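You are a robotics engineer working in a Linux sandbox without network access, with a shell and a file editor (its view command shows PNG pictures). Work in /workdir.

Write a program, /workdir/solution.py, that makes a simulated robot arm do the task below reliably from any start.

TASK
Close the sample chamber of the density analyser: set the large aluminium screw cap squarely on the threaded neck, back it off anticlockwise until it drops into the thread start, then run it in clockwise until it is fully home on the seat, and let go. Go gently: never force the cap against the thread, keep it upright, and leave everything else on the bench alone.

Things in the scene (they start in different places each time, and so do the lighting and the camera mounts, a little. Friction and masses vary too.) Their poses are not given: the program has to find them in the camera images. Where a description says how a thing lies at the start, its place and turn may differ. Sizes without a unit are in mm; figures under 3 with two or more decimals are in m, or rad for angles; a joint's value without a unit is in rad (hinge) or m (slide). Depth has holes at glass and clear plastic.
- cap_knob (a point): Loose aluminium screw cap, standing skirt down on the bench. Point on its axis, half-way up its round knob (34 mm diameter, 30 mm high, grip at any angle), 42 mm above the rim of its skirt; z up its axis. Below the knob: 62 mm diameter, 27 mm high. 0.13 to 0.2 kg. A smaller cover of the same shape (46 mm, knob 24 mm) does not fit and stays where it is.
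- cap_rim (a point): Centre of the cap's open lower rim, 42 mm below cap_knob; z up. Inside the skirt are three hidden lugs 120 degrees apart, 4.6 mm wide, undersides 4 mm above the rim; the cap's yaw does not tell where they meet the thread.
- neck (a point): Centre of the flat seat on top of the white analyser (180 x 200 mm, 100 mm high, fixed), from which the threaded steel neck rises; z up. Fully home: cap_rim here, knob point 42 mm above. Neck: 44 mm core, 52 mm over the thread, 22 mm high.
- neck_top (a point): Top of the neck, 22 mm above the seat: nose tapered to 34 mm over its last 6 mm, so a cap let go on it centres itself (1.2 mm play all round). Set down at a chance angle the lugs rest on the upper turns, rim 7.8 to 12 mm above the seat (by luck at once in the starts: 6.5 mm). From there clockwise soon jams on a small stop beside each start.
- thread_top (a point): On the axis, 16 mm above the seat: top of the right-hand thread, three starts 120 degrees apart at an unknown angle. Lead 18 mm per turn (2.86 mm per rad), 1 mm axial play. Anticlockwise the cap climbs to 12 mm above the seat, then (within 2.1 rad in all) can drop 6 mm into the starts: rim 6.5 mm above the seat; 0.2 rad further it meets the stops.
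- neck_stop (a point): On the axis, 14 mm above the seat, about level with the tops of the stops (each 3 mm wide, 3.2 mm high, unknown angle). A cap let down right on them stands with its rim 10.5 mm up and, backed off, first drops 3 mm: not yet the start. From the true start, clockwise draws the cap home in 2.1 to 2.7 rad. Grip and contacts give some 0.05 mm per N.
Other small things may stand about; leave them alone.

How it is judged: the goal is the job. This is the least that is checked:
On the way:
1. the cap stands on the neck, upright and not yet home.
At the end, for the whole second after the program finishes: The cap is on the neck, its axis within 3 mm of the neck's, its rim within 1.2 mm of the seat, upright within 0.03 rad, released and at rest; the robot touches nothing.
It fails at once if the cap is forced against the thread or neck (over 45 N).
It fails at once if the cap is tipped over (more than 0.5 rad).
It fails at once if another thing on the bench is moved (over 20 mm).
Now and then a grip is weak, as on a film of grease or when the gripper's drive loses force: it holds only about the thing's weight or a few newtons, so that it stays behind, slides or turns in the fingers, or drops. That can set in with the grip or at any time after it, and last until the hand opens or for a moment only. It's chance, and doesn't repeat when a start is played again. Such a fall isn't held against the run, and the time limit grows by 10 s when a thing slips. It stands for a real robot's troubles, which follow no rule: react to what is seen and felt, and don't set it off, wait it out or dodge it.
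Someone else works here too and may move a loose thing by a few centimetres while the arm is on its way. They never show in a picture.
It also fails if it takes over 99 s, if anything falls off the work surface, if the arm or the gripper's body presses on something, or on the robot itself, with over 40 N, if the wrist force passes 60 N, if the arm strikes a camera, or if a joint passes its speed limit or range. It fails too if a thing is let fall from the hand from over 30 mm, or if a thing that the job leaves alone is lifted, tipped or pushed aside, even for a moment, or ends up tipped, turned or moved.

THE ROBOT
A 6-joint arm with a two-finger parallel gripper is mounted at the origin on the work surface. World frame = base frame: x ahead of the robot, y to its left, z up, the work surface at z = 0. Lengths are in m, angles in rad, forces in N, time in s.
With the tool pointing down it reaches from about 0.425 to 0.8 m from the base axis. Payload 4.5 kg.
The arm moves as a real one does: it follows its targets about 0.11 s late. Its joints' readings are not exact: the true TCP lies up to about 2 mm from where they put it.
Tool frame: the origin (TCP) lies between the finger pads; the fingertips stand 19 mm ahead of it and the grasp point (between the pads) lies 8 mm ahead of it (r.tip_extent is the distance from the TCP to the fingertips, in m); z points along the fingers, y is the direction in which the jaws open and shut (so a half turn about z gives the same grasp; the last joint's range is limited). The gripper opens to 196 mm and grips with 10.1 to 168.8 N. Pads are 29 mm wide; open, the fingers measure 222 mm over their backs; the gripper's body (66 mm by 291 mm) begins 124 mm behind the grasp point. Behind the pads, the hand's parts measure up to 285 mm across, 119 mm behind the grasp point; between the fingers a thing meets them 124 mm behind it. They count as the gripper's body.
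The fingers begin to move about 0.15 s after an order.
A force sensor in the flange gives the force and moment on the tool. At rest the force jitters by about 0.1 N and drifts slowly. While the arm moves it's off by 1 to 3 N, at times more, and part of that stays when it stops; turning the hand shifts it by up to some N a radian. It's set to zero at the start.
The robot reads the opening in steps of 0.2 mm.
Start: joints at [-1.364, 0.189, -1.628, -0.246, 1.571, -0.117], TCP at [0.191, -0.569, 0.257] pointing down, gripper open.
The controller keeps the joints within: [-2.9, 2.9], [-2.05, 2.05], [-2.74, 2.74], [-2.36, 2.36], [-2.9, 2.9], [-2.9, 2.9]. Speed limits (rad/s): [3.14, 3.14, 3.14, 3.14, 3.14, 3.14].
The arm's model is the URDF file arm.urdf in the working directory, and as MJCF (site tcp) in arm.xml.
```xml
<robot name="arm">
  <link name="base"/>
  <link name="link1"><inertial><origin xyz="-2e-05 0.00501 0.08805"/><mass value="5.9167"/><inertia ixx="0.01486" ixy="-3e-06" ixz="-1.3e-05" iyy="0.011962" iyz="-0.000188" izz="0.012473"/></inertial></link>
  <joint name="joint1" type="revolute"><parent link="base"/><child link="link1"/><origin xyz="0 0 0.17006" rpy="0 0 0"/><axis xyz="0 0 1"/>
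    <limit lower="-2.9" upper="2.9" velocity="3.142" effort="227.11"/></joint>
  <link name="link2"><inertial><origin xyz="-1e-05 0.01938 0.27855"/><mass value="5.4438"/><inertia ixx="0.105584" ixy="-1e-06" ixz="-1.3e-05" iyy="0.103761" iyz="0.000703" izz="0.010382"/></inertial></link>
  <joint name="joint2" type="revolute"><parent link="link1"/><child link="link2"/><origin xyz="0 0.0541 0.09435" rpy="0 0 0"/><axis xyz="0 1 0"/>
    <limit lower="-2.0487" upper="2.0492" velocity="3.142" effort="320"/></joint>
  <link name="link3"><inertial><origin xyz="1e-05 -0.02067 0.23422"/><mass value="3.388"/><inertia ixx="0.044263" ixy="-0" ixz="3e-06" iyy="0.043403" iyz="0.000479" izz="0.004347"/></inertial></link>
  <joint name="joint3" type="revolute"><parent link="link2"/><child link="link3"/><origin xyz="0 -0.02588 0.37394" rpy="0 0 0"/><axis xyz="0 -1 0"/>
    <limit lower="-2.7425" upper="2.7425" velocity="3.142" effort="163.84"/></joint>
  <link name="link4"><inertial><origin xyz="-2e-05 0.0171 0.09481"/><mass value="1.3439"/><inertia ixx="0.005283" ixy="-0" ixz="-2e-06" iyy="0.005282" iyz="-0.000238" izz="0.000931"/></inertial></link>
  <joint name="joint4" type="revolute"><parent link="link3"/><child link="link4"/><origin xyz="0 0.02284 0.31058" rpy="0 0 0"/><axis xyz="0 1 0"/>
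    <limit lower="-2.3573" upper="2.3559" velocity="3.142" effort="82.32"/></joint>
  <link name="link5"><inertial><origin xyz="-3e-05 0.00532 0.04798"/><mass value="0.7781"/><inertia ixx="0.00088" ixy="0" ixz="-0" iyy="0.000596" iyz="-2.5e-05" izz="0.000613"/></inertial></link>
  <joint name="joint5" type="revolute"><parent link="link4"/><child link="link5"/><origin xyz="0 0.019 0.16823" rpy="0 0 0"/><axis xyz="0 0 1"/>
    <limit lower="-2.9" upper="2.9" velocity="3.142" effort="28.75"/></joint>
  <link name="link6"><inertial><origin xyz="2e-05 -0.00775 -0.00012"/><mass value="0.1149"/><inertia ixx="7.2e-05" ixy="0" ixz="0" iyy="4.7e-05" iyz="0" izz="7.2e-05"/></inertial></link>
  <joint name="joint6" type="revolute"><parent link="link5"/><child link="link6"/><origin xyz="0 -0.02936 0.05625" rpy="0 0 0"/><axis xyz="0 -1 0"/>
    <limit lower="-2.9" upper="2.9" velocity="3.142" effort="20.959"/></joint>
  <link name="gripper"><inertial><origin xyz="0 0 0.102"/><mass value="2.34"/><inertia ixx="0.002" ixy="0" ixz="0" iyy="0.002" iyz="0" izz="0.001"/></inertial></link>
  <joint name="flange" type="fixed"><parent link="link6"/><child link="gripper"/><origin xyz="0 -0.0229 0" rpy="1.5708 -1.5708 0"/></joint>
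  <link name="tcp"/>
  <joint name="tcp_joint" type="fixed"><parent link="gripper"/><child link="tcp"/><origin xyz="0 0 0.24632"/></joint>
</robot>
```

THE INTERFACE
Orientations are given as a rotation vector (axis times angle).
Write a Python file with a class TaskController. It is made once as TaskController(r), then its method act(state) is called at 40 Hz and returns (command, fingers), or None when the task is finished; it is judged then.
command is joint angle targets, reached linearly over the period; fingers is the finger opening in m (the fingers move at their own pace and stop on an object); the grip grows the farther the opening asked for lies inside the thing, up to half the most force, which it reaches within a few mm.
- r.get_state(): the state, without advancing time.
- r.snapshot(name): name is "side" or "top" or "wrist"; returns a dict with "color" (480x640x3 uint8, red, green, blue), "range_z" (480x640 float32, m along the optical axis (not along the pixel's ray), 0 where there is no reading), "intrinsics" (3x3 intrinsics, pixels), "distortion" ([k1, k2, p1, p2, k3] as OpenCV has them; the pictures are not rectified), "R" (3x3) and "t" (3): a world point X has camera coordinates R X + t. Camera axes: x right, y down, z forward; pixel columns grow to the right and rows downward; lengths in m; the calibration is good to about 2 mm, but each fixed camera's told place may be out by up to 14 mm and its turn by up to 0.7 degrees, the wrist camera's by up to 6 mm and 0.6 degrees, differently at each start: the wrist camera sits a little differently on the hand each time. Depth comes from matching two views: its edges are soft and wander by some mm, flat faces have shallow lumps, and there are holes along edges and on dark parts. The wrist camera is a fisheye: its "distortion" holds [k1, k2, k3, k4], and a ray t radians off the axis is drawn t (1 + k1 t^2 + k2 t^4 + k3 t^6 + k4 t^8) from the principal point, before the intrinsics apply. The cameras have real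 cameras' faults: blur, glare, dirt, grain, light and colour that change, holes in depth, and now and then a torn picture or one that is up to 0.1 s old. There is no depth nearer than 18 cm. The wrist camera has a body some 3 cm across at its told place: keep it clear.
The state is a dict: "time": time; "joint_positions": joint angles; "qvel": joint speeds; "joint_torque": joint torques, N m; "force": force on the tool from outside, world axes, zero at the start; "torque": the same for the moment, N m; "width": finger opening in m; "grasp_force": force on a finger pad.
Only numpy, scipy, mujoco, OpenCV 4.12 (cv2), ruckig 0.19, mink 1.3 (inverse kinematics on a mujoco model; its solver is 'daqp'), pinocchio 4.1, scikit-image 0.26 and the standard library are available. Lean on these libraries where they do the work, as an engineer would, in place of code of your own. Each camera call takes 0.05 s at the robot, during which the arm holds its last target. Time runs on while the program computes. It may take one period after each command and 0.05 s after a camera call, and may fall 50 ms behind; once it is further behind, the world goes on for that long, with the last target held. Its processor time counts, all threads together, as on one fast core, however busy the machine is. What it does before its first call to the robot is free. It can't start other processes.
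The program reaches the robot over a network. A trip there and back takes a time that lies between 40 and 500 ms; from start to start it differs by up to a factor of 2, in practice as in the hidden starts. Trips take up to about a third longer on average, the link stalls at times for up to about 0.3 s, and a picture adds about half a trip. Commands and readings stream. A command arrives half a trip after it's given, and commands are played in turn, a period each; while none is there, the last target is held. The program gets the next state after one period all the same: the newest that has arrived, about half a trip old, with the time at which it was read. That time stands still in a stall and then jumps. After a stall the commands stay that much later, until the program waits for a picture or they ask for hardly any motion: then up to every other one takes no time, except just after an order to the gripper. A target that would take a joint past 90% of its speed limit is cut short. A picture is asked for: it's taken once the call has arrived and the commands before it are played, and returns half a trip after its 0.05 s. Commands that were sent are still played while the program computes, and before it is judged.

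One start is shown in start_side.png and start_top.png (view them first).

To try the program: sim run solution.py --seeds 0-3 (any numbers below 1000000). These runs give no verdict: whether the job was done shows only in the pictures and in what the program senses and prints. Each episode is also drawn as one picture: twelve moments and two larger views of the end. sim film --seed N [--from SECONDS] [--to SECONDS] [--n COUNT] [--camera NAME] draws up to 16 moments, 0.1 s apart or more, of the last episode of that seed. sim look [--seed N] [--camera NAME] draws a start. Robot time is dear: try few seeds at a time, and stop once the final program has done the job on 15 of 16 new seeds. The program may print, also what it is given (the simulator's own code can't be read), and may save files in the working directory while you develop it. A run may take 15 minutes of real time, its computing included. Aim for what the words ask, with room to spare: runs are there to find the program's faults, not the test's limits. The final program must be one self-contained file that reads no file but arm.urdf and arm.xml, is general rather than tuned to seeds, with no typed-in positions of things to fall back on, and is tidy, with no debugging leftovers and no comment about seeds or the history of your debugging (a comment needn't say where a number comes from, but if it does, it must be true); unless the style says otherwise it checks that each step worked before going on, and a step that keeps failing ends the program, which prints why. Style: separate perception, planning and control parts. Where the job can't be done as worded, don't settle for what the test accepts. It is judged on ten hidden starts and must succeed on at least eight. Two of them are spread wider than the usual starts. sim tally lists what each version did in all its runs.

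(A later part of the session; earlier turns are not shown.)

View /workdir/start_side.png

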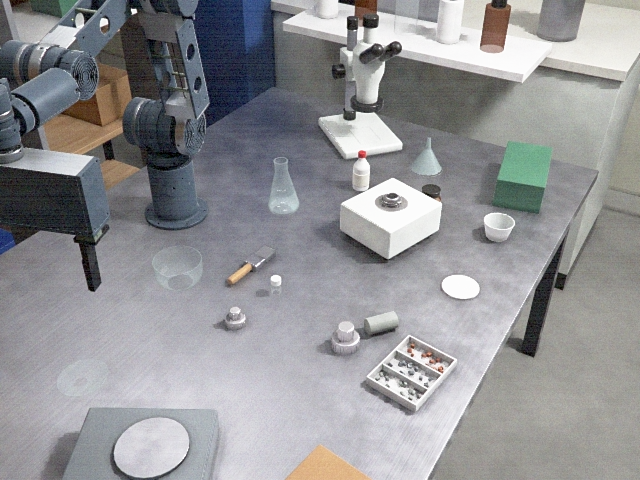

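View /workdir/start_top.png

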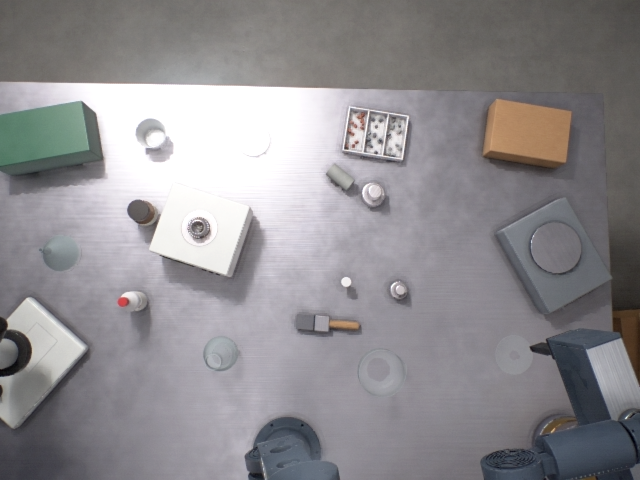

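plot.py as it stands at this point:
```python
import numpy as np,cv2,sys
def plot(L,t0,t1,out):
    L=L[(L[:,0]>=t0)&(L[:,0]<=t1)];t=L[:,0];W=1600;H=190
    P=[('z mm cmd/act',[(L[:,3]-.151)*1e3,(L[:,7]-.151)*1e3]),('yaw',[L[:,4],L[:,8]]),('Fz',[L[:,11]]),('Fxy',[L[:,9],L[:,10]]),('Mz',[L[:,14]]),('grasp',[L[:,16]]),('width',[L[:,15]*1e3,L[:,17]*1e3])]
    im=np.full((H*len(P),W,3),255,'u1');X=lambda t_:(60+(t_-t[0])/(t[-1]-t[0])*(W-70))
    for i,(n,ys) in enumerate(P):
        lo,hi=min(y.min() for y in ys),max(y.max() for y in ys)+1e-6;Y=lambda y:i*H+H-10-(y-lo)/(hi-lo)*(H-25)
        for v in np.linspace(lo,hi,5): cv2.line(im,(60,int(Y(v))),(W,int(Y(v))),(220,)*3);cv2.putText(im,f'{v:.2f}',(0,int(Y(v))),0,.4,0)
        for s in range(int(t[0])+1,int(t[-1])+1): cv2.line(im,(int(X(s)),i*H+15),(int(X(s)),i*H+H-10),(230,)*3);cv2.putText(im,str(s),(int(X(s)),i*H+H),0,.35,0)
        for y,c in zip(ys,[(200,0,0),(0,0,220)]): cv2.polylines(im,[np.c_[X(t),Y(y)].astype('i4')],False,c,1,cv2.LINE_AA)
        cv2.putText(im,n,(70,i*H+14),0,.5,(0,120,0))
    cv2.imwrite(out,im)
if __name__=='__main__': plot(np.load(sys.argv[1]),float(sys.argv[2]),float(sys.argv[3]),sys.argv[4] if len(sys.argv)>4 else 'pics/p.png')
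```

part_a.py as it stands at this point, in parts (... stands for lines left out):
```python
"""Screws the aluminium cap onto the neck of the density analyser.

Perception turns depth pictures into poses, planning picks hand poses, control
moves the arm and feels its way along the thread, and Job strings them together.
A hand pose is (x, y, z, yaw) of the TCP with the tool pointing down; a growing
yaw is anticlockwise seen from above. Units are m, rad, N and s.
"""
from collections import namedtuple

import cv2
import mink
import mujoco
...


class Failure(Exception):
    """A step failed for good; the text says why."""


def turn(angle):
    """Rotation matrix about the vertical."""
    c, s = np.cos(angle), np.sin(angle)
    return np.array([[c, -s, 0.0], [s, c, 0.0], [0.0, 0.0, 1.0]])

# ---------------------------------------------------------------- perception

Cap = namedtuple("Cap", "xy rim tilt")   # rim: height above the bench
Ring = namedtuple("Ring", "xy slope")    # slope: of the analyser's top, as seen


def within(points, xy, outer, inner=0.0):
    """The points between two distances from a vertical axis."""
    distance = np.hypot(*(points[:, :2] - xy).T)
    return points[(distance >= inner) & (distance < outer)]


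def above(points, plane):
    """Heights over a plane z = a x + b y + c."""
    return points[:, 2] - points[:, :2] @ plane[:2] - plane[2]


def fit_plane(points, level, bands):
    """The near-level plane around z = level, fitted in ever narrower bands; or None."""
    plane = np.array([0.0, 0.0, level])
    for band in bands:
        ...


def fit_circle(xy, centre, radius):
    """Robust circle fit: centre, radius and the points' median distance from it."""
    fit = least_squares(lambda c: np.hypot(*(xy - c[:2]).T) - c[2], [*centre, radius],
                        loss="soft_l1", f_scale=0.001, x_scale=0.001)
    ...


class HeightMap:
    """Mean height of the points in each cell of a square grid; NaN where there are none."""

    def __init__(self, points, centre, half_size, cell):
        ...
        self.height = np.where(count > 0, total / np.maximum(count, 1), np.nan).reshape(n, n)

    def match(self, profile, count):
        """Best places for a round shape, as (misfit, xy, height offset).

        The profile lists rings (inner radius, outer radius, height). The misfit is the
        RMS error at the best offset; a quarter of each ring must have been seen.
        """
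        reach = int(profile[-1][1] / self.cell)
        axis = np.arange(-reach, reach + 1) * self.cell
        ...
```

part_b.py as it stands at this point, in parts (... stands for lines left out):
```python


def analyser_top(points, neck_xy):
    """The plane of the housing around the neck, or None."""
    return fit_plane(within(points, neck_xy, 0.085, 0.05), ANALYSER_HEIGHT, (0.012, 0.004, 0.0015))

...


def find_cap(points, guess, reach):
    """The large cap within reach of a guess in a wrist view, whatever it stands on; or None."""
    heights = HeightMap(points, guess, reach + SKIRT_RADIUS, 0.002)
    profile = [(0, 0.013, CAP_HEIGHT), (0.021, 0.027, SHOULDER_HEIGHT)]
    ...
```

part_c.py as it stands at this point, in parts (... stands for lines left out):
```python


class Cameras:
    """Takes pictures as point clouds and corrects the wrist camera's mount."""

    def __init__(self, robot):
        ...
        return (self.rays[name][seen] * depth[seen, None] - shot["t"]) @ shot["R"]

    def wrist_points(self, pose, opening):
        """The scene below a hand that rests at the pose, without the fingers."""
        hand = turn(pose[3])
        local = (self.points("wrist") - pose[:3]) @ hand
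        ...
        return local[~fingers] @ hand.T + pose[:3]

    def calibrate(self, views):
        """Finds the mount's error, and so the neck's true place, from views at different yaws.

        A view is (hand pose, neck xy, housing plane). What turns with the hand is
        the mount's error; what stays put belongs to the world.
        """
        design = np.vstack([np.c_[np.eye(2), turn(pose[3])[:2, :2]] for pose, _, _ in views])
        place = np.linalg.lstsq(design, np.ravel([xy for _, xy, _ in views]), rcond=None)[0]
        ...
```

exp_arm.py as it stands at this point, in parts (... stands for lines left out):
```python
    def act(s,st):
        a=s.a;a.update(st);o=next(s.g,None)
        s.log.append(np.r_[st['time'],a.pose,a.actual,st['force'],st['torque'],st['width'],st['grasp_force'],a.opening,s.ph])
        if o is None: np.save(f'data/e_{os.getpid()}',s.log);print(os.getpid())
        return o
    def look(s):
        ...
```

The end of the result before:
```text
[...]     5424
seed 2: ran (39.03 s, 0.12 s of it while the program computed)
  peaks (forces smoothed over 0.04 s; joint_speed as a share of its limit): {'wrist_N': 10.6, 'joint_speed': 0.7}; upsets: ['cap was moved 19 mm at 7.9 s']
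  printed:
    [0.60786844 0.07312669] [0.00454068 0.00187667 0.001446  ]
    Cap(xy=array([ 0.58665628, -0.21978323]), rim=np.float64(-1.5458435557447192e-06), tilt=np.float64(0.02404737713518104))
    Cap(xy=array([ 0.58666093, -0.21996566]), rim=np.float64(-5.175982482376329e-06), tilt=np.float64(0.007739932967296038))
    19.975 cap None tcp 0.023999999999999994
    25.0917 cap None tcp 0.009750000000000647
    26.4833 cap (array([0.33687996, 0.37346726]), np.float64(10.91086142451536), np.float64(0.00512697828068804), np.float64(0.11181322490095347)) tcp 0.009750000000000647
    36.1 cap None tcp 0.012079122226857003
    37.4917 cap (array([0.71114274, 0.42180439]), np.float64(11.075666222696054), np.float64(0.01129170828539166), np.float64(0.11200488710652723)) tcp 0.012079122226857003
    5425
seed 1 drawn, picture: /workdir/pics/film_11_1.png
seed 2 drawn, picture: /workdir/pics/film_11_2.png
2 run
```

```bash
cd /workdir; python3 plot.py data/e_5424.npy 10 38 pics/p1.png; python3 plot.py data/e_5425.npy 20 38 pics/p2.png
```

View /workdir/pics/p1.png

View /workdir/pics/p2.png

View /workdir/pics/film_11_1.png

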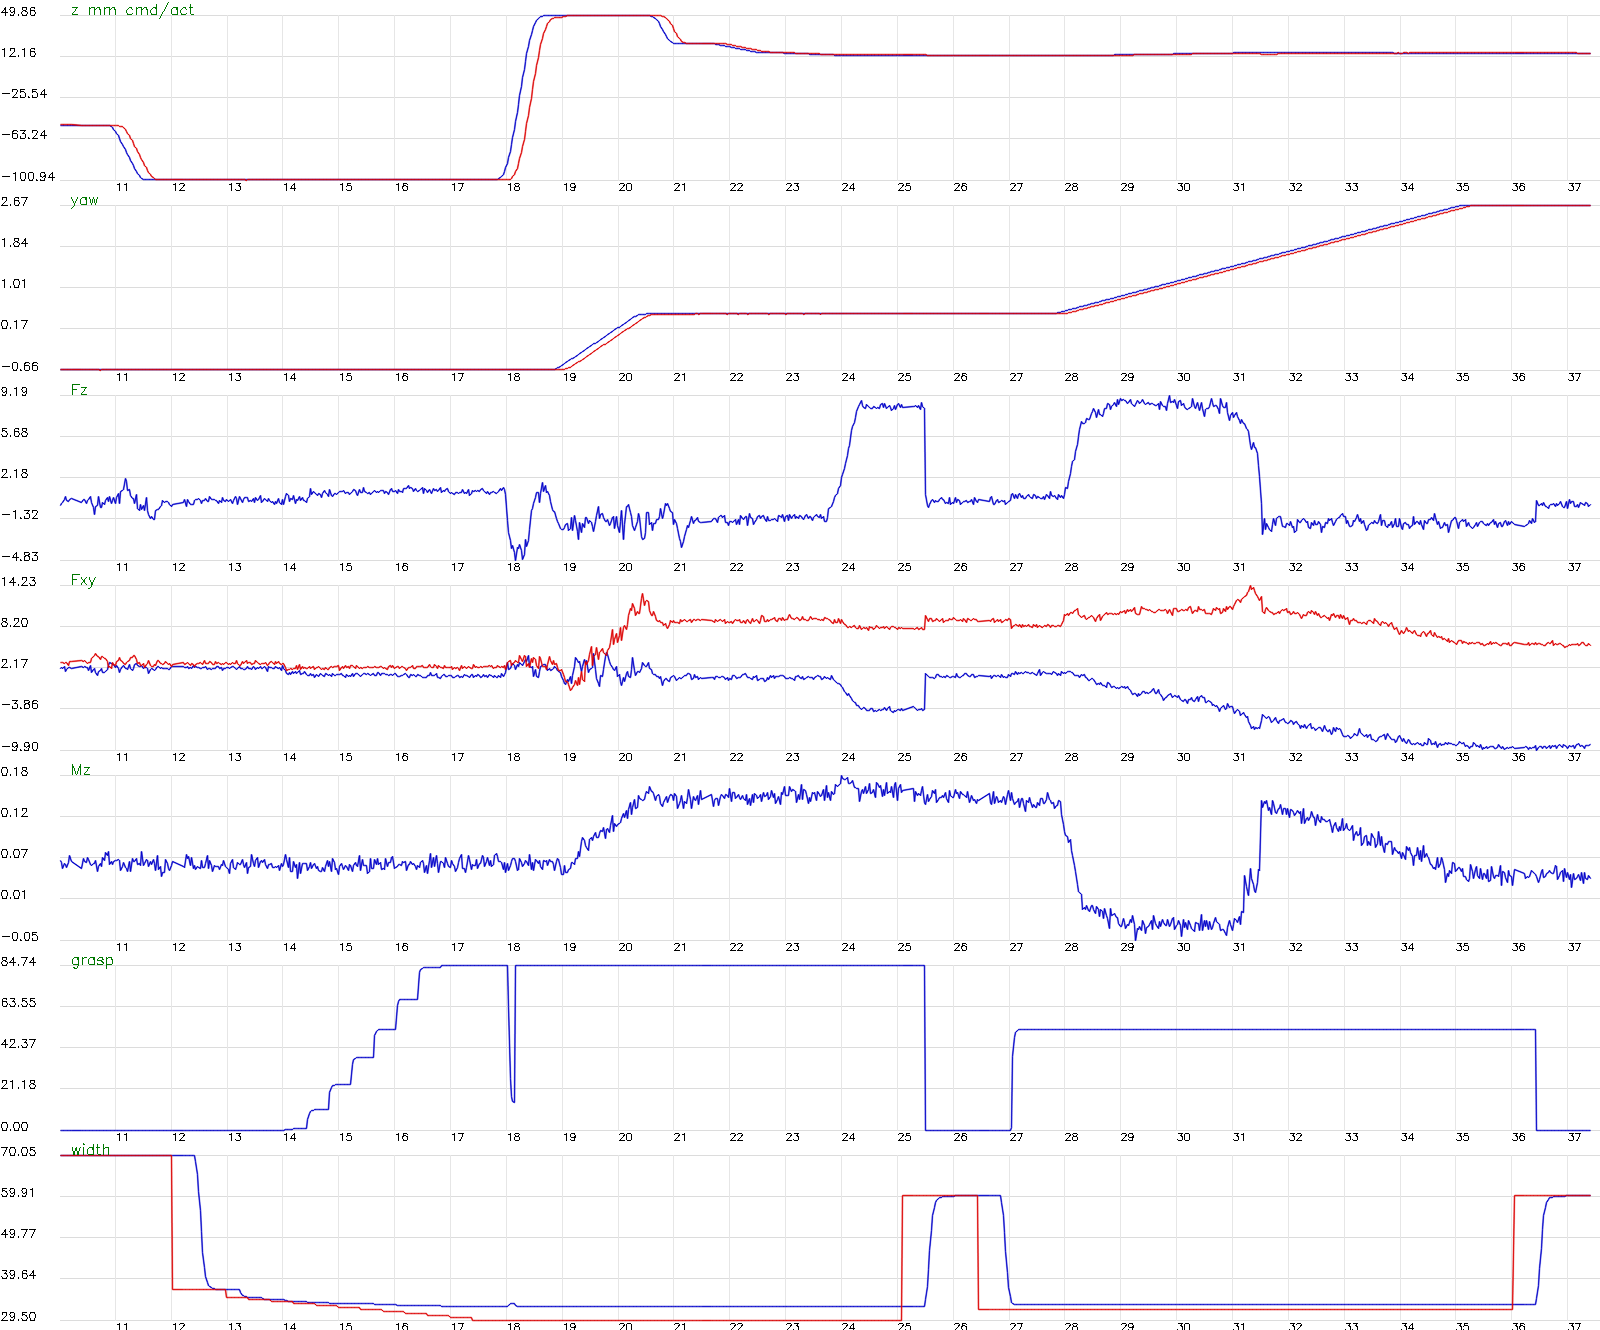

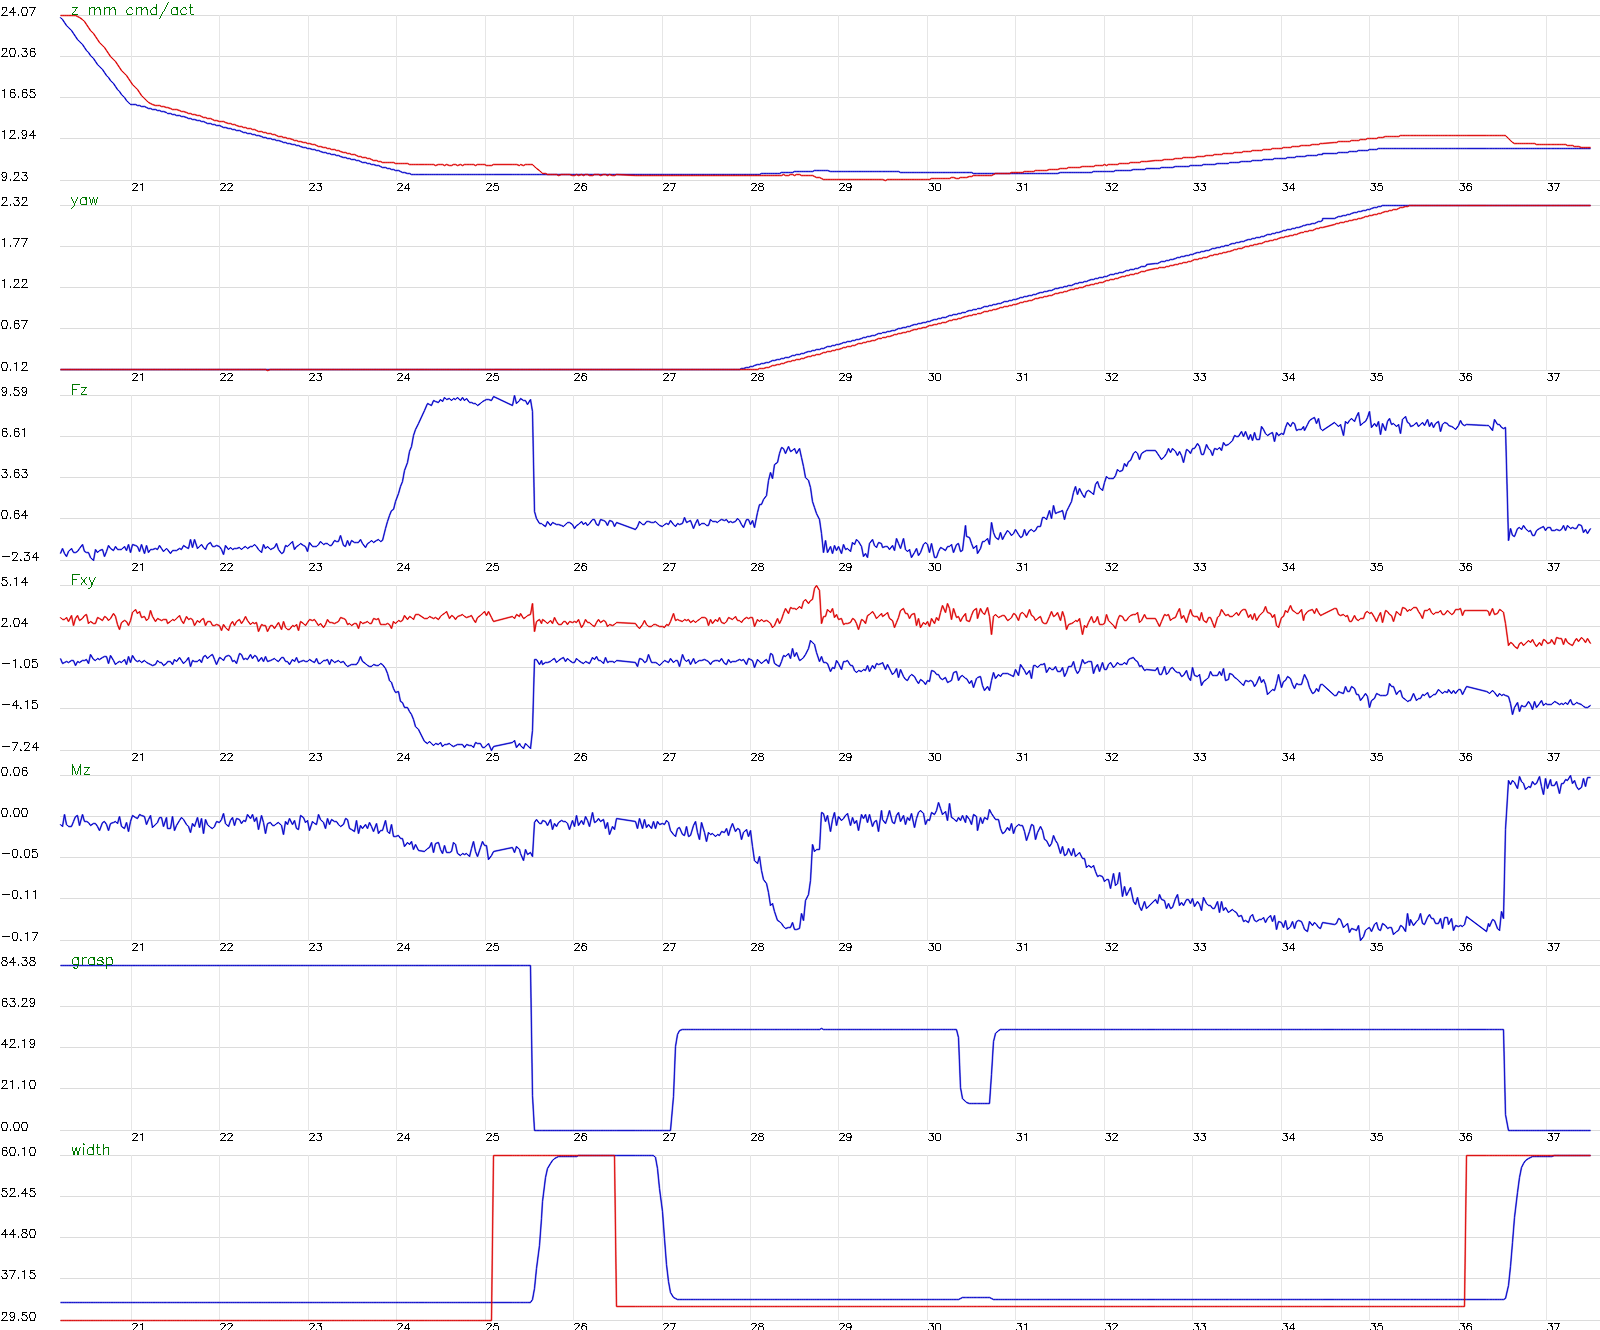

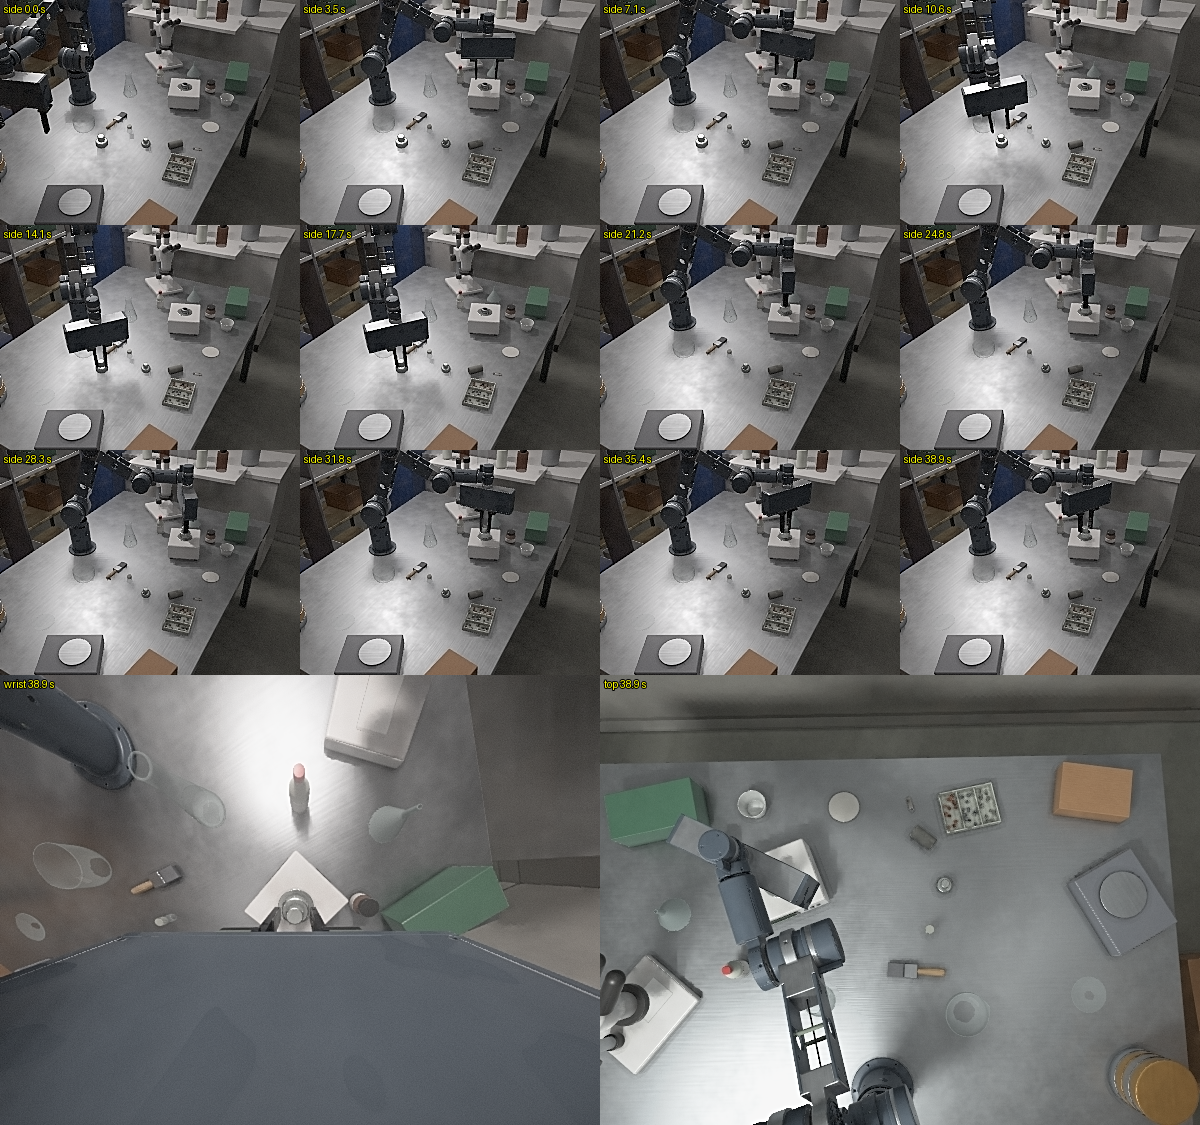

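```bash
cd /workdir; cat > solution.py <<'E'
"""Screws the aluminium cap onto the neck of the density analyser.

Perception turns depth pictures into poses, planning picks hand poses and the next
step, control moves the arm and feels its way along the thread, and Job ties them
together. After every step the hand lets go and looks where the cap really is, so
a slip or a drop only means that a step is done again.

A hand pose is (x, y, z, yaw) of the TCP with the tool pointing down; a growing yaw
is anticlockwise seen from above. Units are m, rad, N and s.
"""
from collections import deque, namedtuple

import cv2
import mink
import mujoco
import numpy as np
from ruckig import InputParameter, Ruckig, Synchronization, Trajectory
from scipy.optimize import least_squares

PERIOD = 0.025

# The parts.
KNOB_RADIUS = 0.017
SKIRT_RADIUS = 0.031
SHOULDER_HEIGHT = 0.027         # above the rim
CAP_HEIGHT = 0.057
SEAT_Z = 0.100                  # level with the analyser's top
NECK_HEIGHT = 0.022
PITCH = 0.018 / (2 * np.pi)     # rise per radian

# Heights of the rim above the seat.
RIM_CREST = 0.012               # just before the drop into the starts
RIM_ENGAGED = 0.0074            # between the highest in the starts and the lowest outside
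RIM_HOME = 0.0007               # the most that a seated cap may be seen at

# The hand.
GRIP_HEIGHT = 0.050             # TCP above the rim: fingertips 4 mm above the shoulder
HOVER_HEIGHT = 0.092            # TCP above the rim: fingertips clear of the knob
TRAVEL_Z = 0.200                # a carried cap clears the neck even if it has slid
OPEN = 0.064
OPEN_WIDE = 0.100               # fingers out of the camera's way
FIRM_GRIP = 0.030               # for carrying
LIGHT_GRIP = 0.0332             # for turning: the knob slips before the thread is forced


class Failure(Exception):
    """A step failed for good; the text says why."""


def turn(angle):
    """Rotation matrix about the vertical."""
    c, s = np.cos(angle), np.sin(angle)
    return np.array([[c, -s, 0.0], [s, c, 0.0], [0.0, 0.0, 1.0]])


def bearing(xy):
    return np.arctan2(xy[1], xy[0])


# ---------------------------------------------------------------- perception

Cap = namedtuple("Cap", "xy rim tilt")   # rim: height above the bench


def within(points, xy, outer, inner=0.0):
    """The points between two distances from a vertical axis."""
    distance = np.hypot(*(points[:, :2] - xy).T)
    return points[(distance >= inner) & (distance < outer)]


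def above(points, plane):
    """Heights over a plane z = a x + b y + c."""
    return points[..., 2] - points[..., :2] @ plane[:2] - plane[2]


def fit_plane(points, level, bands):
    """The near-level plane around z = level, fitted in ever narrower bands; or None."""
    plane = np.array([0.0, 0.0, level])
    for band in bands:
        near = points[np.abs(above(points, plane)) < band]
        if len(near) < 60:
            return None
        plane = np.linalg.lstsq(np.c_[near[:, :2], np.ones(len(near))], near[:, 2], rcond=None)[0]
    return plane


def fit_circle(xy, centre, radius):
    """Robust circle fit: centre, radius and the points' median distance from it."""
    fit = least_squares(lambda c: np.hypot(*(xy - c[:2]).T) - c[2], [*centre, radius],
                        loss="soft_l1", f_scale=0.001, x_scale=0.001)
    return fit.x[:2], fit.x[2], np.median(np.abs(fit.fun))


class HeightMap:
    """Mean height of the points in each cell of a square grid; NaN where there are none."""

    def __init__(self, points, centre, half_size, cell):
        self.corner, self.cell = np.asarray(centre) - half_size, cell
        n = int(2 * half_size / cell)
        ij = np.floor((points[:, :2] - self.corner) / cell).astype(int)
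        inside = np.all((ij >= 0) & (ij < n), axis=1)
        index = ij[inside] @ [n, 1]
        count = np.bincount(index, minlength=n * n)
        total = np.bincount(index, points[inside, 2], n * n)
        self.height = np.where(count > 0, total / np.maximum(count, 1), np.nan).reshape(n, n)

    def match(self, profile, count):
        """Best places for a round shape, as (misfit, xy, height offset).

        The profile lists rings (inner radius, outer radius, height). The misfit is the
        RMS error at the best offset; a quarter of each ring must have been seen.
        """
        reach = int(profile[-1][1] / self.cell)
        axis = np.arange(-reach, reach + 1) * self.cell
        radius = np.hypot(axis[:, None], axis)
        seen = np.isfinite(self.height).astype(np.float32)
        height = np.nan_to_num(self.height).astype(np.float32)
        mean, square, valid = 0.0, 0.0, True
        for inner, outer, level in profile:
            ring = ((radius >= inner) & (radius <= outer)).astype(np.float32)
            error = (height - level) * seen
            n, first, second = (cv2.filter2D(a, -1, ring, borderType=cv2.BORDER_CONSTANT)
                                for a in (seen, error, error ** 2))
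            valid = valid & (n > 0.25 * ring.sum())
            mean = mean + first / np.maximum(n, 1) / len(profile)
            square = square + second / np.maximum(n, 1) / len(profile)
        misfit = np.where(valid, np.sqrt(np.maximum(square - mean ** 2, 0)), np.inf)
        found = []
        for _ in range(count):
            i, j = np.unravel_index(misfit.argmin(), misfit.shape)
            if np.isfinite(misfit[i, j]):
                xy = self.corner + (np.array([i, j]) + 0.5) * self.cell
                found.append((float(misfit[i, j]), xy, float(mean[i, j])))
            misfit[max(i - reach, 0):i + reach, max(j - reach, 0):j + reach] = np.inf
        return found


def survey(clouds):
    """Rough places of the cap and of the neck in the fixed cameras' views, likeliest first."""
    cap = [(0, 0.013, CAP_HEIGHT), (0.020, 0.028, SHOULDER_HEIGHT), (0.038, 0.050, 0)]
    analyser = [(0, 0.024, SEAT_Z + NECK_HEIGHT / 2), (0.032, 0.08, SEAT_Z), (0.14, 0.16, 0)]
    caps, necks = [], []
    for points in clouds:
        points = within(points[points[:, 0] > 0], (0.0, 0.0), 0.98, 0.2)
        bench = fit_plane(points[::5], 0.0, (0.035, 0.015, 0.008, 0.005))
        if bench is None:
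            continue
        heights = HeightMap(np.c_[points[:, :2], above(points, bench)], (0.4, 0.0), 0.8, 0.004)
        for found, profile in ((caps, cap), (necks, analyser)):
            found += [(np.hypot(misfit, offset), xy) for misfit, xy, offset in heights.match(profile, 5)]
    return [[xy for error, xy in sorted(found, key=lambda f: f[0]) if error < 0.02 and reachable(xy)]
            for found in (caps, necks)]


def analyser_top(points, neck_xy):
    """The plane of the housing around the neck, or None."""
    return fit_plane(within(points, neck_xy, 0.085, 0.05), SEAT_Z, (0.012, 0.004, 0.0015))


def find_neck(points, guess):
    """The bare neck's axis, by the ring of its nose, and the housing's plane; or None."""
    top = analyser_top(points, guess)
    if top is None:
        return None
    nose = within(points, guess, 0.07)
    nose = nose[np.abs(above(nose, top) - NECK_HEIGHT) < 0.004]
    if len(nose) < 150:
        return None
    xy = np.median(nose[:, :2], axis=0)
    for reach in (0.04, 0.026, 0.026):
        ring = within(nose, xy, reach)
        if len(ring) < 150:
            return None
        xy, radius, scatter = fit_circle(ring[:, :2], xy, 0.018)
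    top = analyser_top(points, xy)
    return (xy, top) if top is not None and 0.015 < radius < 0.021 and scatter < 0.003 else None


def fit_knob(points, xy, level):
    """The cap whose knob has its flat top near xy and level, or None."""
    top = fit_plane(within(points, xy, 0.013), level, (0.006, 0.002, 0.001))
    if top is None:
        return None
    face = within(points, xy, 0.023)
    face = face[np.abs(above(face, top)) < 0.0015]
    outline = cv2.convexHull((1000 * (face[:, :2] - xy)).astype(np.float32))
    if abs(cv2.minEnclosingCircle(outline)[1] / 1000 - KNOB_RADIUS) > 0.003:
        return None
    moments = cv2.moments(outline)
    xy = xy + np.array([moments["m10"], moments["m01"]]) / moments["m00"] / 1000
    return Cap(xy, top[:2] @ xy + top[2] - CAP_HEIGHT, np.hypot(*top[:2]))


def find_cap(points, guess, reach):
    """The large cap within reach of a guess in a wrist view, whatever it stands on; or None."""
    heights = HeightMap(points, guess, reach + SKIRT_RADIUS, 0.002)
    profile = [(0, 0.013, CAP_HEIGHT), (0.021, 0.027, SHOULDER_HEIGHT)]
    for misfit, xy, rim in heights.match(profile, 4):
        cap = fit_knob(points, xy, rim + CAP_HEIGHT) if misfit < 0.007 else None
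        if cap is not None:
            return cap
    return None


def find_held_cap(points, pose):
    """The cap between the closed fingers, or None."""
    middle = within(points, pose[:2], 0.008)
    if len(middle) < 30:
        return None
    level = np.median(middle[:, 2])
    if level - CAP_HEIGHT < pose[2] - GRIP_HEIGHT - 0.028:
        return None
    return fit_knob(points, pose[:2], level)


def rim_above_seat(points, cap, neck_xy):
    """The cap's height over the seat, taken against the housing in the same picture."""
    top = analyser_top(points, neck_xy)
    return cap.rim - SEAT_Z if top is None else above(np.r_[neck_xy, cap.rim], top)


class Cameras:
    """Takes pictures as point clouds and corrects the wrist camera's mount."""

    def __init__(self, robot):
        self.robot = robot
        self.rays = {}
        self.mount_turn = np.eye(3)      # both in the hand's upright frame
        self.mount_shift = np.zeros(3)

    def points(self, name):
        shot = self.robot.snapshot(name)
        depth = shot["range_z"]
        if name not in self.rays:
            pixels = np.indices(depth.shape, dtype=np.float32)[::-1].reshape(2, -1).T
            undistort = cv2.fisheye.undistortPoints if name == "wrist" else cv2.undistortPoints
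            flat = undistort(np.ascontiguousarray(pixels[:, None]), np.array(shot["intrinsics"], float),
                             np.array(shot["distortion"], float))[:, 0]
            self.rays[name] = np.c_[flat, np.ones(len(flat))]
        depth = depth.ravel()
        seen = depth > 0
        return (self.rays[name][seen] * depth[seen, None] - shot["t"]) @ shot["R"]

    def wrist_points(self, pose, opening):
        """The scene below a hand that rests at the pose, without the fingers."""
        hand = turn(pose[3])
        local = (self.points("wrist") - pose[:3]) @ hand
        local = local[np.all(np.abs(local) < 0.5, axis=1)] @ self.mount_turn.T + self.mount_shift
        side = np.abs(local[:, 1]) - opening / 2
        fingers = ((local[:, 2] > -self.robot.tip_extent - 0.007) & (np.abs(local[:, 0]) < 0.03)
                   & (side > -0.007) & (side < 0.035))
        return local[~fingers] @ hand.T + pose[:3]

    def calibrate(self, views):
        """Finds the mount's error, and so the neck's true place, from views at different yaws.

        A view is (hand pose, neck xy, housing plane). What turns with the hand is
        the mount's error; what stays put belongs to the world.
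        """
        design = np.vstack([np.c_[np.eye(2), turn(pose[3])[:2, :2]] for pose, _, _ in views])
        place = np.linalg.lstsq(design, np.ravel([xy for _, xy, _ in views]), rcond=None)[0]
        slope = np.linalg.lstsq(design, np.ravel([top[:2] for _, _, top in views]), rcond=None)[0]
        housing = np.mean([top[:2] @ xy + top[2] for _, xy, top in views])
        hand_z = views[0][0][2]
        self.mount_turn = cv2.Rodrigues(np.array([-slope[3], slope[2], 0.0]))[0]
        seen = np.r_[place[2:], housing + NECK_HEIGHT - hand_z]
        true = np.r_[0.0, 0.0, SEAT_Z + NECK_HEIGHT - hand_z]
        self.mount_shift = true - self.mount_turn @ seen
        return place[:2]


# ------------------------------------------------------------------ planning

def reachable(xy):
    return 0.36 < np.hypot(*xy) < 0.86


def hand_pose(xy, z, twist=0.0):
    """A pose with the hand turned anticlockwise by twist from the last joint's zero."""
    return np.r_[xy, z, bearing(xy) + twist]


def thread_pose(xy, z):
    """A pose from which the last joint has room both to back off and to run in."""
    return hand_pose(xy, z, 0.3)


def grasp_twist(points, cap, preferred):
    """The twist nearest the preferred one that keeps the hand clear of the cap's neighbours."""
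    near = within(points, cap.xy, 0.2, SKIRT_RADIUS + 0.004) - np.r_[cap.xy, cap.rim]
    # Each part of the hand: lowest height over the rim, half size across and along the jaws.
    parts = [(SHOULDER_HEIGHT - 0.002, (0.015, OPEN / 2 + 0.014)), (0.15, (0.035, 0.147))]

    def score(twist):
        clearance = 0.02
        for floor, half_size in parts:
            local = near[near[:, 2] > floor] @ turn(bearing(cap.xy) + twist)
            gaps = np.max(np.abs(local[:, :2]) - half_size, axis=1)
            if len(gaps) > 5:
                clearance = min(clearance, np.partition(gaps, 5)[5])
        return clearance - 0.002 * abs(twist - preferred)

    return max(np.linspace(-np.pi / 2, np.pi / 2, 13), key=score)


def stands_on_neck(cap, neck_xy):
    return (np.linalg.norm(cap.xy - neck_xy) < 0.003 and cap.tilt < 0.06
            and cap.rim - SEAT_Z < RIM_CREST + 0.0015)


def path(start, goal, speed):
    """Poses a period apart from rest to rest, swinging about the base to stay within reach."""
    def polar(pose):
        return [np.hypot(*pose[:2]), bearing(pose), pose[2], pose[3] - bearing(pose)]

    request = InputParameter(4)
    request.current_position, request.target_position = polar(start), polar(goal)
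    scale = np.array([1.0, 1.7, 1.0])
    request.max_velocity = [*(speed * scale), 2.2]
    request.max_acceleration = [*(max(2.5 * speed, 0.3) * scale), 6.0]
    request.max_jerk = [*(6.0 * scale), 30.0]
    request.synchronization = Synchronization.Phase
    trajectory = Trajectory(4)
    Ruckig(4).calculate(request, trajectory)
    for time in np.arange(PERIOD, trajectory.duration + PERIOD, PERIOD):
        radius, angle, z, twist = trajectory.at_time(min(time, trajectory.duration))[0]
        yield np.array([radius * np.cos(angle), radius * np.sin(angle), z, angle + twist])


# ------------------------------------------------------------------- control

class Arm:
    """Moves the hand. Each motion is a generator that yields one command per period."""

    STIFFNESS = 10000.0     # N/m of arm, grip and contacts together, vertically
    TOUCH = 3.0
    PRESS_SPEED = 0.005
    PRESS_LEAD = 0.0014     # how far a command may run ahead of the late readings

    def __init__(self):
        model = mujoco.MjModel.from_xml_path("arm.xml")
        self.commanded = mink.Configuration(model)
        self.measured = mink.Configuration(model)
        self.task = mink.FrameTask("tcp", "site", position_cost=1.0, orientation_cost=1.0)
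        self.readings = deque(maxlen=8)
        self.zero = np.zeros(2)
        self.state = self.pose = self.actual = self.opening = self.last_held = None

    def update(self, state):
        self.state = state
        q = np.array(state["joint_positions"])
        self.measured.update(q)
        self.actual = np.r_[self.measured.data.site("tcp").xpos, q[0] - q[5]]
        self.readings.append((state["force"][2], state["torque"][2]))
        if self.pose is None:
            self.commanded.update(q)
            self.pose, self.opening = self.actual.copy(), state["width"]
        if self.holding:
            self.last_held = self.actual[:2]

    @property
    def holding(self):
        return self.state["grasp_force"] > 1.0 and abs(self.state["width"] - 2 * KNOB_RADIUS) < 0.003

    @property
    def load(self):
        """Upward force on the hand since the last tare."""
        return (self.readings[-1][0] + self.readings[-2][0]) / 2 - self.zero[0]

    @property
    def torque(self):
        """Anticlockwise moment on the hand since the last tare."""
        return (self.readings[-1][1] + self.readings[-2][1]) / 2 - self.zero[1]

    def tare(self):
        self.zero = np.mean(self.readings, axis=0)

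    def step(self, pose):
        self.pose = np.array(pose, float)
        rotation = mink.SO3.from_matrix(turn(pose[3]) @ np.diag([1.0, -1.0, -1.0]))
        self.task.set_target(mink.SE3.from_rotation_and_translation(rotation, self.pose[:3]))
        for _ in range(2):
            velocity = mink.solve_ik(self.commanded, [self.task], 1.0, "daqp", damping=1e-6, limits=[])
            self.commanded.integrate_inplace(velocity, 1.0)
        yield self.commanded.q, self.opening

    def hold(self, duration):
        for _ in range(round(duration / PERIOD)):
            yield from self.step(self.pose)

    def wait_for(self, condition, timeout):
        for _ in range(round(timeout / PERIOD)):
            if condition():
                return True
            yield from self.step(self.pose)
        return False

    def settle(self):
        """Waits until the readings show the hand at rest at its target."""
        yield from self.hold(0.1)
        yield from self.wait_for(lambda: np.abs(self.state["qvel"]).max() < 0.01
                                 and np.all(np.abs(self.actual - self.pose) < [0.0015] * 3 + [0.005]), 1.5)
        yield from self.hold(0.1)

    def move(self, goal, speed=0.45):
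        for pose in path(self.pose, goal, speed):
            yield from self.step(pose)

    def move_z(self, z, speed=0.25):
        yield from self.move(np.r_[self.pose[:2], z, self.pose[3]], speed)

    def open(self, opening=OPEN):
        self.opening = opening
        if not (yield from self.wait_for(lambda: abs(self.state["width"] - opening) < 0.002, 3.0)):
            raise Failure("the fingers do not open")

    def grip(self, opening):
        """Closes on the knob; says whether it is held."""
        self.opening = opening
        yield from self.wait_for(lambda: self.holding, 2.0)
        yield from self.hold(0.15)
        return self.holding

    def press(self, depth, force):
        """Lowers the hand until it bears with the force; gives the height of the touch, or None."""
        floor = self.pose[2] - depth
        for _ in range(round(4 * depth / self.PRESS_SPEED / PERIOD)):
            if self.load > self.TOUCH:
                touch = self.actual[2]
                yield from self.step(np.r_[self.pose[:2], touch - force / self.STIFFNESS, self.pose[3]])
                yield from self.hold(0.3)
                return touch
            if self.actual[2] < floor + 0.0003:
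                break
            z = max(self.pose[2] - self.PRESS_SPEED * PERIOD, self.actual[2] - self.PRESS_LEAD, floor)
            yield from self.step(np.r_[self.pose[:2], z, self.pose[3]])
        return None


class Thread:
    """Works a lightly held cap along the thread by feel."""

    FORCE_GAIN = 0.0002     # m/s per N
    TURN_LEAD = 0.14        # how far a command may run ahead of the late readings
    BACK_OFF_FORCE = 6.0
    RUN_IN_FORCE = 2.0
    JAM_TORQUE = 0.35
    SNUG_TORQUE = 0.10      # on top of the running friction
    MAX_LOAD = 20.0

    def __init__(self, arm, rim):
        self.arm = arm
        self.seated_z = arm.actual[2] - rim

    @property
    def rim(self):
        """Height of the rim above the seat, provided that the cap has not slid."""
        return self.arm.actual[2] - self.seated_z

    @property
    def jammed(self):
        return abs(self.arm.torque) > self.JAM_TORQUE or abs(self.arm.load) > self.MAX_LOAD

    def advance(self, rate, pitch, force):
        """One period along a helix, bearing down with the force; waits for late readings."""
        arm = self.arm
        if abs(arm.pose[3] - arm.actual[3]) > self.TURN_LEAD:
            yield from arm.step(arm.pose)
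            return
        climb = rate * pitch + np.clip(self.FORCE_GAIN * (arm.load - force), -0.0015, 0.003)
        yield from arm.step(arm.pose + PERIOD * np.array([0.0, 0.0, climb, rate]))

    def stop_at(self, yaw):
        yield from self.arm.move(np.r_[self.arm.pose[:3], yaw])
        yield from self.arm.settle()

    def back_off(self):
        """Turns anticlockwise until the cap has dropped into the starts; says whether it has."""
        arm = self.arm
        limit = arm.pose[3] + 2.25
        if (yield from arm.press(0.002, self.BACK_OFF_FORCE)) is None:
            return False
        for _ in range(4):
            highest = self.rim
            while arm.load > 0.7:
                if self.jammed:
                    # Only in the starts is there a stop to meet in this direction.
                    yield from self.stop_at(arm.actual[3] - 0.08)
                    return self.rim < RIM_ENGAGED + 0.001
                highest = max(highest, self.rim)
                if arm.pose[3] > limit or self.rim < highest - 0.0015:
                    return False
                yield from self.advance(0.4, PITCH if self.rim < RIM_CREST - 0.0003 else 0.0,
                                        self.BACK_OFF_FORCE)
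            # The support is gone: go down a little past that angle, well short of the stops.
            yield from self.stop_at(arm.actual[3] + 0.06)
            touch = yield from arm.press(0.0075, self.BACK_OFF_FORCE)
            if touch is None:
                return False
            if touch - self.seated_z < highest - 0.004:
                return True
        return False

    def run_in(self):
        """Turns clockwise until the cap is snug; gives "snug", "jammed" or "slipped"."""
        arm = self.arm
        limit = arm.pose[3] - min(max(self.rim, 0.0) / PITCH + 0.8, 3.1)
        friction = deque([0.05], maxlen=20)
        while arm.pose[3] > limit:
            seated = self.rim < 0.0004
            snug = seated and arm.torque > np.median(friction) + self.SNUG_TORQUE
            if snug or self.jammed:
                yield from self.stop_at(arm.actual[3])
                return "snug" if self.rim < 0.001 else "jammed"
            if not seated:
                friction.append(arm.torque)
            yield from self.advance(-0.45 if self.rim > 0.001 else -0.2, 0.0 if seated else PITCH,
                                    self.RUN_IN_FORCE)
        return "slipped"


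# ----------------------------------------------------------------------- job

class Job:
    """The steps of the task, each checked before the next."""

    ROUNDS = 12
    DEADLINE = 92.0

    def __init__(self, robot, arm):
        self.arm, self.cameras = arm, Cameras(robot)
        self.neck = None
        self.fetches = 0

    def say(self, text):
        print(f"{self.arm.state['time']:5.1f} s  {text}")

    def run(self):
        try:
            caps, necks = self.survey()
            yield from self.locate_neck(necks)
            yield from self.close_chamber(caps)
            self.say("done: the cap is home")
        except Failure as failure:
            self.say(f"giving up: {failure}")
        if not self.arm.holding:
            yield from self.rise()
            yield from self.arm.settle()

    def close_chamber(self, guesses):
        outcome = None
        for _ in range(self.ROUNDS):
            cap, rim = yield from self.reach_for_cap(guesses)
            guesses = [cap.xy]
            if rim is not None and rim < RIM_HOME and outcome is not None:
                if outcome == "snug" or self.arm.state["time"] > self.DEADLINE - 10:
                    return
            if self.arm.state["time"] > self.DEADLINE:
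                raise Failure("out of time")
            if rim is None:
                guesses, outcome = [(yield from self.set_on_neck(cap))], None
            else:
                outcome = yield from self.screw(rim, rim > RIM_ENGAGED or (outcome == "jammed" and rim > 0.006))
                self.say(f"turning ended: {outcome}")
            yield from self.arm.open()
        raise Failure(f"the cap is not home after {self.ROUNDS} rounds")

    def survey(self):
        return survey([self.cameras.points(name) for name in ("top", "side")])

    def look(self, find):
        """Looks through the wrist camera until find(points) gives something: (points, that)."""
        yield from self.arm.settle()
        for _ in range(3):
            points = self.cameras.wrist_points(self.arm.pose, self.arm.state["width"])
            found = find(points)
            if found is not None:
                break
        yield from self.arm.hold(2 * PERIOD)
        return points, found

    def rise(self):
        if self.arm.pose[2] < TRAVEL_Z - 0.001:
            yield from self.arm.move_z(TRAVEL_Z)

    def travel(self, pose):
        yield from self.rise()
        yield from self.arm.move(np.r_[pose[:2], TRAVEL_Z, pose[3]])

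    def locate_neck(self, guesses):
        """Measures the neck from two opposite sides, at the height at which the hand will work."""
        arm = self.arm
        arm.opening = OPEN_WIDE
        for guess in guesses[:3]:
            yield from self.travel(hand_pose(guess, TRAVEL_Z, -np.pi / 2))
            views, xy = [], guess
            for twist in (-np.pi / 2, np.pi / 2):
                yield from arm.move(hand_pose(xy, SEAT_Z + 0.065, twist))
                _, found = yield from self.look(lambda points: find_neck(points, xy))
                if found is None:
                    break
                views.append((arm.pose, *found))
                xy = found[0]
            if len(views) == 2 and np.linalg.norm(views[0][1] - views[1][1]) < 0.025:
                self.neck = self.cameras.calibrate(views)
                self.say(f"neck at {self.neck.round(4)}")
                return
        raise Failure("cannot find the neck")

    def search_cap(self, guesses):
        """Looks down from over the likely places, then asks the fixed cameras for more."""
        for twist in (0.0, np.pi / 2, -np.pi / 2):
            for guess in guesses[:2]:
                yield from self.travel(hand_pose(guess, TRAVEL_Z, twist))
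                points, cap = yield from self.look(lambda points: find_cap(points, guess, 0.3))
                if cap is not None:
                    if not reachable(cap.xy):
                        raise Failure("the cap is out of reach")
                    return points, cap
            guesses = self.survey()[0][:1] + guesses[:1]
        raise Failure("cannot find the cap standing upright")

    def reach_for_cap(self, guesses):
        """Brings the open fingers around the knob.

        Gives the cap as seen from there, and its rim's height over the seat if it
        stands on the neck, otherwise None.
        """
        arm = self.arm
        arm.opening = OPEN
        cap = None
        for _ in range(6):
            if arm.pose[2] < TRAVEL_Z - 0.001 and arm.state["width"] < OPEN + 0.005:
                points, cap = yield from self.look(lambda points: find_cap(points, arm.pose[:2], 0.06))
            if cap is None:
                points, cap = yield from self.search_cap(guesses)
            guesses = [cap.xy]
            offset = np.linalg.norm(cap.xy - arm.pose[:2])
            excess = arm.pose[2] - cap.rim - GRIP_HEIGHT
            on_neck = stands_on_neck(cap, self.neck)
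            if offset < 0.003 and excess < 0.012:
                rim = rim_above_seat(points, cap, self.neck) if on_neck else None
                self.say(f"cap on the neck, rim {1000 * rim:.1f} mm above the seat" if on_neck
                         else f"cap at {cap.xy.round(4)}")
                return cap, rim
            twist = 0.3 if on_neck else grasp_twist(points, cap, self.fetches % 2 * np.pi / 2)
            hover = hand_pose(cap.xy, cap.rim + HOVER_HEIGHT, twist)
            if offset < 0.004 and arm.pose[2] < hover[2] + 0.003:
                yield from arm.move(np.r_[cap.xy, cap.rim + GRIP_HEIGHT, arm.pose[3]], 0.1)
                continue
            if arm.pose[2] < hover[2]:
                yield from arm.move_z(hover[2])
            yield from arm.move(np.r_[hover[:2], arm.pose[2], hover[3]])
            yield from arm.move(hover, 0.25)
        raise Failure("cannot get the fingers around the knob")

    def look_at_held_cap(self):
        return (yield from self.look(lambda points: find_held_cap(points, self.arm.pose)))

    def set_on_neck(self, cap):
        """Carries the cap to the neck and stands it there; gives the place where it was left."""
        arm = self.arm
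        self.fetches += 1
        yield from arm.move(np.r_[cap.xy, cap.rim + GRIP_HEIGHT, arm.pose[3]], 0.05)
        if not (yield from arm.grip(FIRM_GRIP)):
            self.say("the grip missed the knob")
            return cap.xy
        lift = 0.015
        yield from arm.move_z(arm.pose[2] + lift, 0.08)
        _, held = yield from self.look_at_held_cap()
        if held is None or held.rim < cap.rim + lift - 0.003 or arm.state["grasp_force"] < 40:
            self.say("the grip is weak: putting the cap back")
            arm.tare()
            if held is not None and held.rim > cap.rim + 0.002:
                yield from arm.press(held.rim - cap.rim + 0.001, 0.0)
            return cap.xy

        over_neck = thread_pose(self.neck, max(TRAVEL_Z, arm.pose[2]))
        for goal in (np.r_[arm.pose[:2], over_neck[2], arm.pose[3]], over_neck):
            if arm.holding:
                yield from arm.move(goal, 0.2)
        _, held = yield from self.look_at_held_cap()
        if not arm.holding:
            self.say("the cap slipped out of the fingers")
            return arm.last_held
        if held is not None:
            along_pads = turn(arm.pose[3])[:2, 0]
            off_centre = along_pads * (along_pads @ (held.xy - arm.pose[:2]))
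            clearance = held.rim - SEAT_Z - NECK_HEIGHT
            yield from arm.move(over_neck - np.r_[off_centre, clearance, 0.0], 0.06)
            yield from arm.settle()
        arm.tare()
        yield from arm.press(arm.pose[2] - SEAT_Z - GRIP_HEIGHT, 0.0)
        return self.neck

    def screw(self, rim, find_start):
        """Takes a fresh, light grip on the cap on the neck, and turns it home."""
        arm = self.arm
        yield from arm.move(thread_pose(self.cap_xy, SEAT_Z + rim + GRIP_HEIGHT))
        yield from arm.settle()
        arm.tare()
        thread = Thread(arm, rim)
        if not (yield from arm.grip(LIGHT_GRIP)):
            return "missed"
        yield from arm.move(np.r_[self.neck, arm.pose[2:]], 0.01)
        if find_start:
            if not (yield from thread.back_off()):
                return "no drop"
            points, held = yield from self.look_at_held_cap()
            if held is None:
                return "not seen"
            rim = rim_above_seat(points, held, self.neck)
            self.say(f"dropped: rim {1000 * rim:.1f} mm above the seat")
            if rim > RIM_ENGAGED:
                return "no drop"
            thread = Thread(arm, rim)
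        return (yield from thread.run_in())


class TaskController:
    def __init__(self, robot):
        self.arm = Arm()
        self.job = Job(robot, self.arm)
        self.commands = self.job.run()

    def act(self, state):
        self.arm.update(state)
        return next(self.commands, None)
E
python3 - <<'E'
s=open('/workdir/solution.py').read()
s=s.replace("self.screw(rim, rim >","self.screw(cap, rim, rim >").replace("def screw(self, rim, find_start)","def screw(self, cap, rim, find_start)").replace("thread_pose(self.cap_xy,","thread_pose(cap.xy,")
open('/workdir/solution.py','w').write(s)
E
cat > devtail.py <<'E'

import os, pickle
_TC = TaskController
class TaskController(_TC):
    def __init__(s, r):
        super().__init__(r); s.log=[]; s.shots=[]
        wp=s.job.cameras.wrist_points
        def rec(pose,opening):
            P=wp(pose,opening); s.shots.append((s.arm.state['time'],pose.copy(),opening,within(P,pose[:2],.2).astype('f4'))); return P
        s.job.cameras.wrist_points=rec
    def act(s, st):
        o=super().act(st);a=s.arm
        s.log.append(np.r_[st['time'],a.pose,a.actual,st['force'],st['torque'],st['width'],st['grasp_force'],a.opening,0])
        if o is None:
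            np.save(f'data/e_{os.getpid()}',s.log);pickle.dump((s.job.neck,s.shots),open(f'data/s_{os.getpid()}.pkl','wb'));print('log',os.getpid())
        return o
E
cat solution.py devtail.py > dev.py; sim run dev.py --seeds 0-2
```

```text
seed 0: ran (42.87 s, 0.4 s of it while the program computed)
  peaks (forces smoothed over 0.04 s; joint_speed as a share of its limit): {'wrist_N': 14.41, 'joint_speed': 0.7}
  printed:
      7.2 s  neck at [0.5575 0.0389]
     14.4 s  cap at [ 0.5875 -0.3345]
     25.4 s  cap on the neck, rim 11.0 mm above the seat
     32.4 s  dropped: rim 6.6 mm above the seat
     39.3 s  turning ended: snug
     40.4 s  cap on the neck, rim 0.3 mm above the seat
     40.4 s  done: the cap is home
    log 7536
seed 1: ran (44.38 s, 0.29 s of it while the program computed)
  peaks (forces smoothed over 0.04 s; joint_speed as a share of its limit): {'wrist_N': 21.18, 'joint_speed': 0.7}
  printed:
      7.2 s  neck at [0.5675 0.2661]
     14.5 s  cap at [ 0.362  -0.2877]
     26.2 s  cap on the neck, rim 11.8 mm above the seat
     31.3 s  dropped: rim 6.5 mm above the seat
     39.6 s  turning ended: snug
     42.0 s  cap on the neck, rim 0.2 mm above the seat
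     42.0 s  done: the cap is home
    log 7535
seed 2: ran (41.31 s, 0.2 s of it while the program computed)
  peaks (forces smoothed over 0.04 s; joint_speed as a share of its limit): {'wrist_N': 11.07, 'joint_speed': 0.7}; upsets: ['cap was moved 19 mm at 8.3 s']
  printed:
      6.7 s  neck at [0.6079 0.073 ]
     13.4 s  cap at [ 0.5867 -0.22  ]
     23.9 s  cap on the neck, rim 10.4 mm above the seat
     30.6 s  dropped: rim 6.6 mm above the seat
     38.0 s  turning ended: snug
     38.9 s  cap on the neck, rim 0.1 mm above the seat
     38.9 s  done: the cap is home
    log 7538
seed 0 drawn, picture: /workdir/pics/film_14_0.png
seed 1 drawn, picture: /workdir/pics/film_14_1.png
seed 2 drawn, picture: /workdir/pics/film_14_2.png
3 run
```

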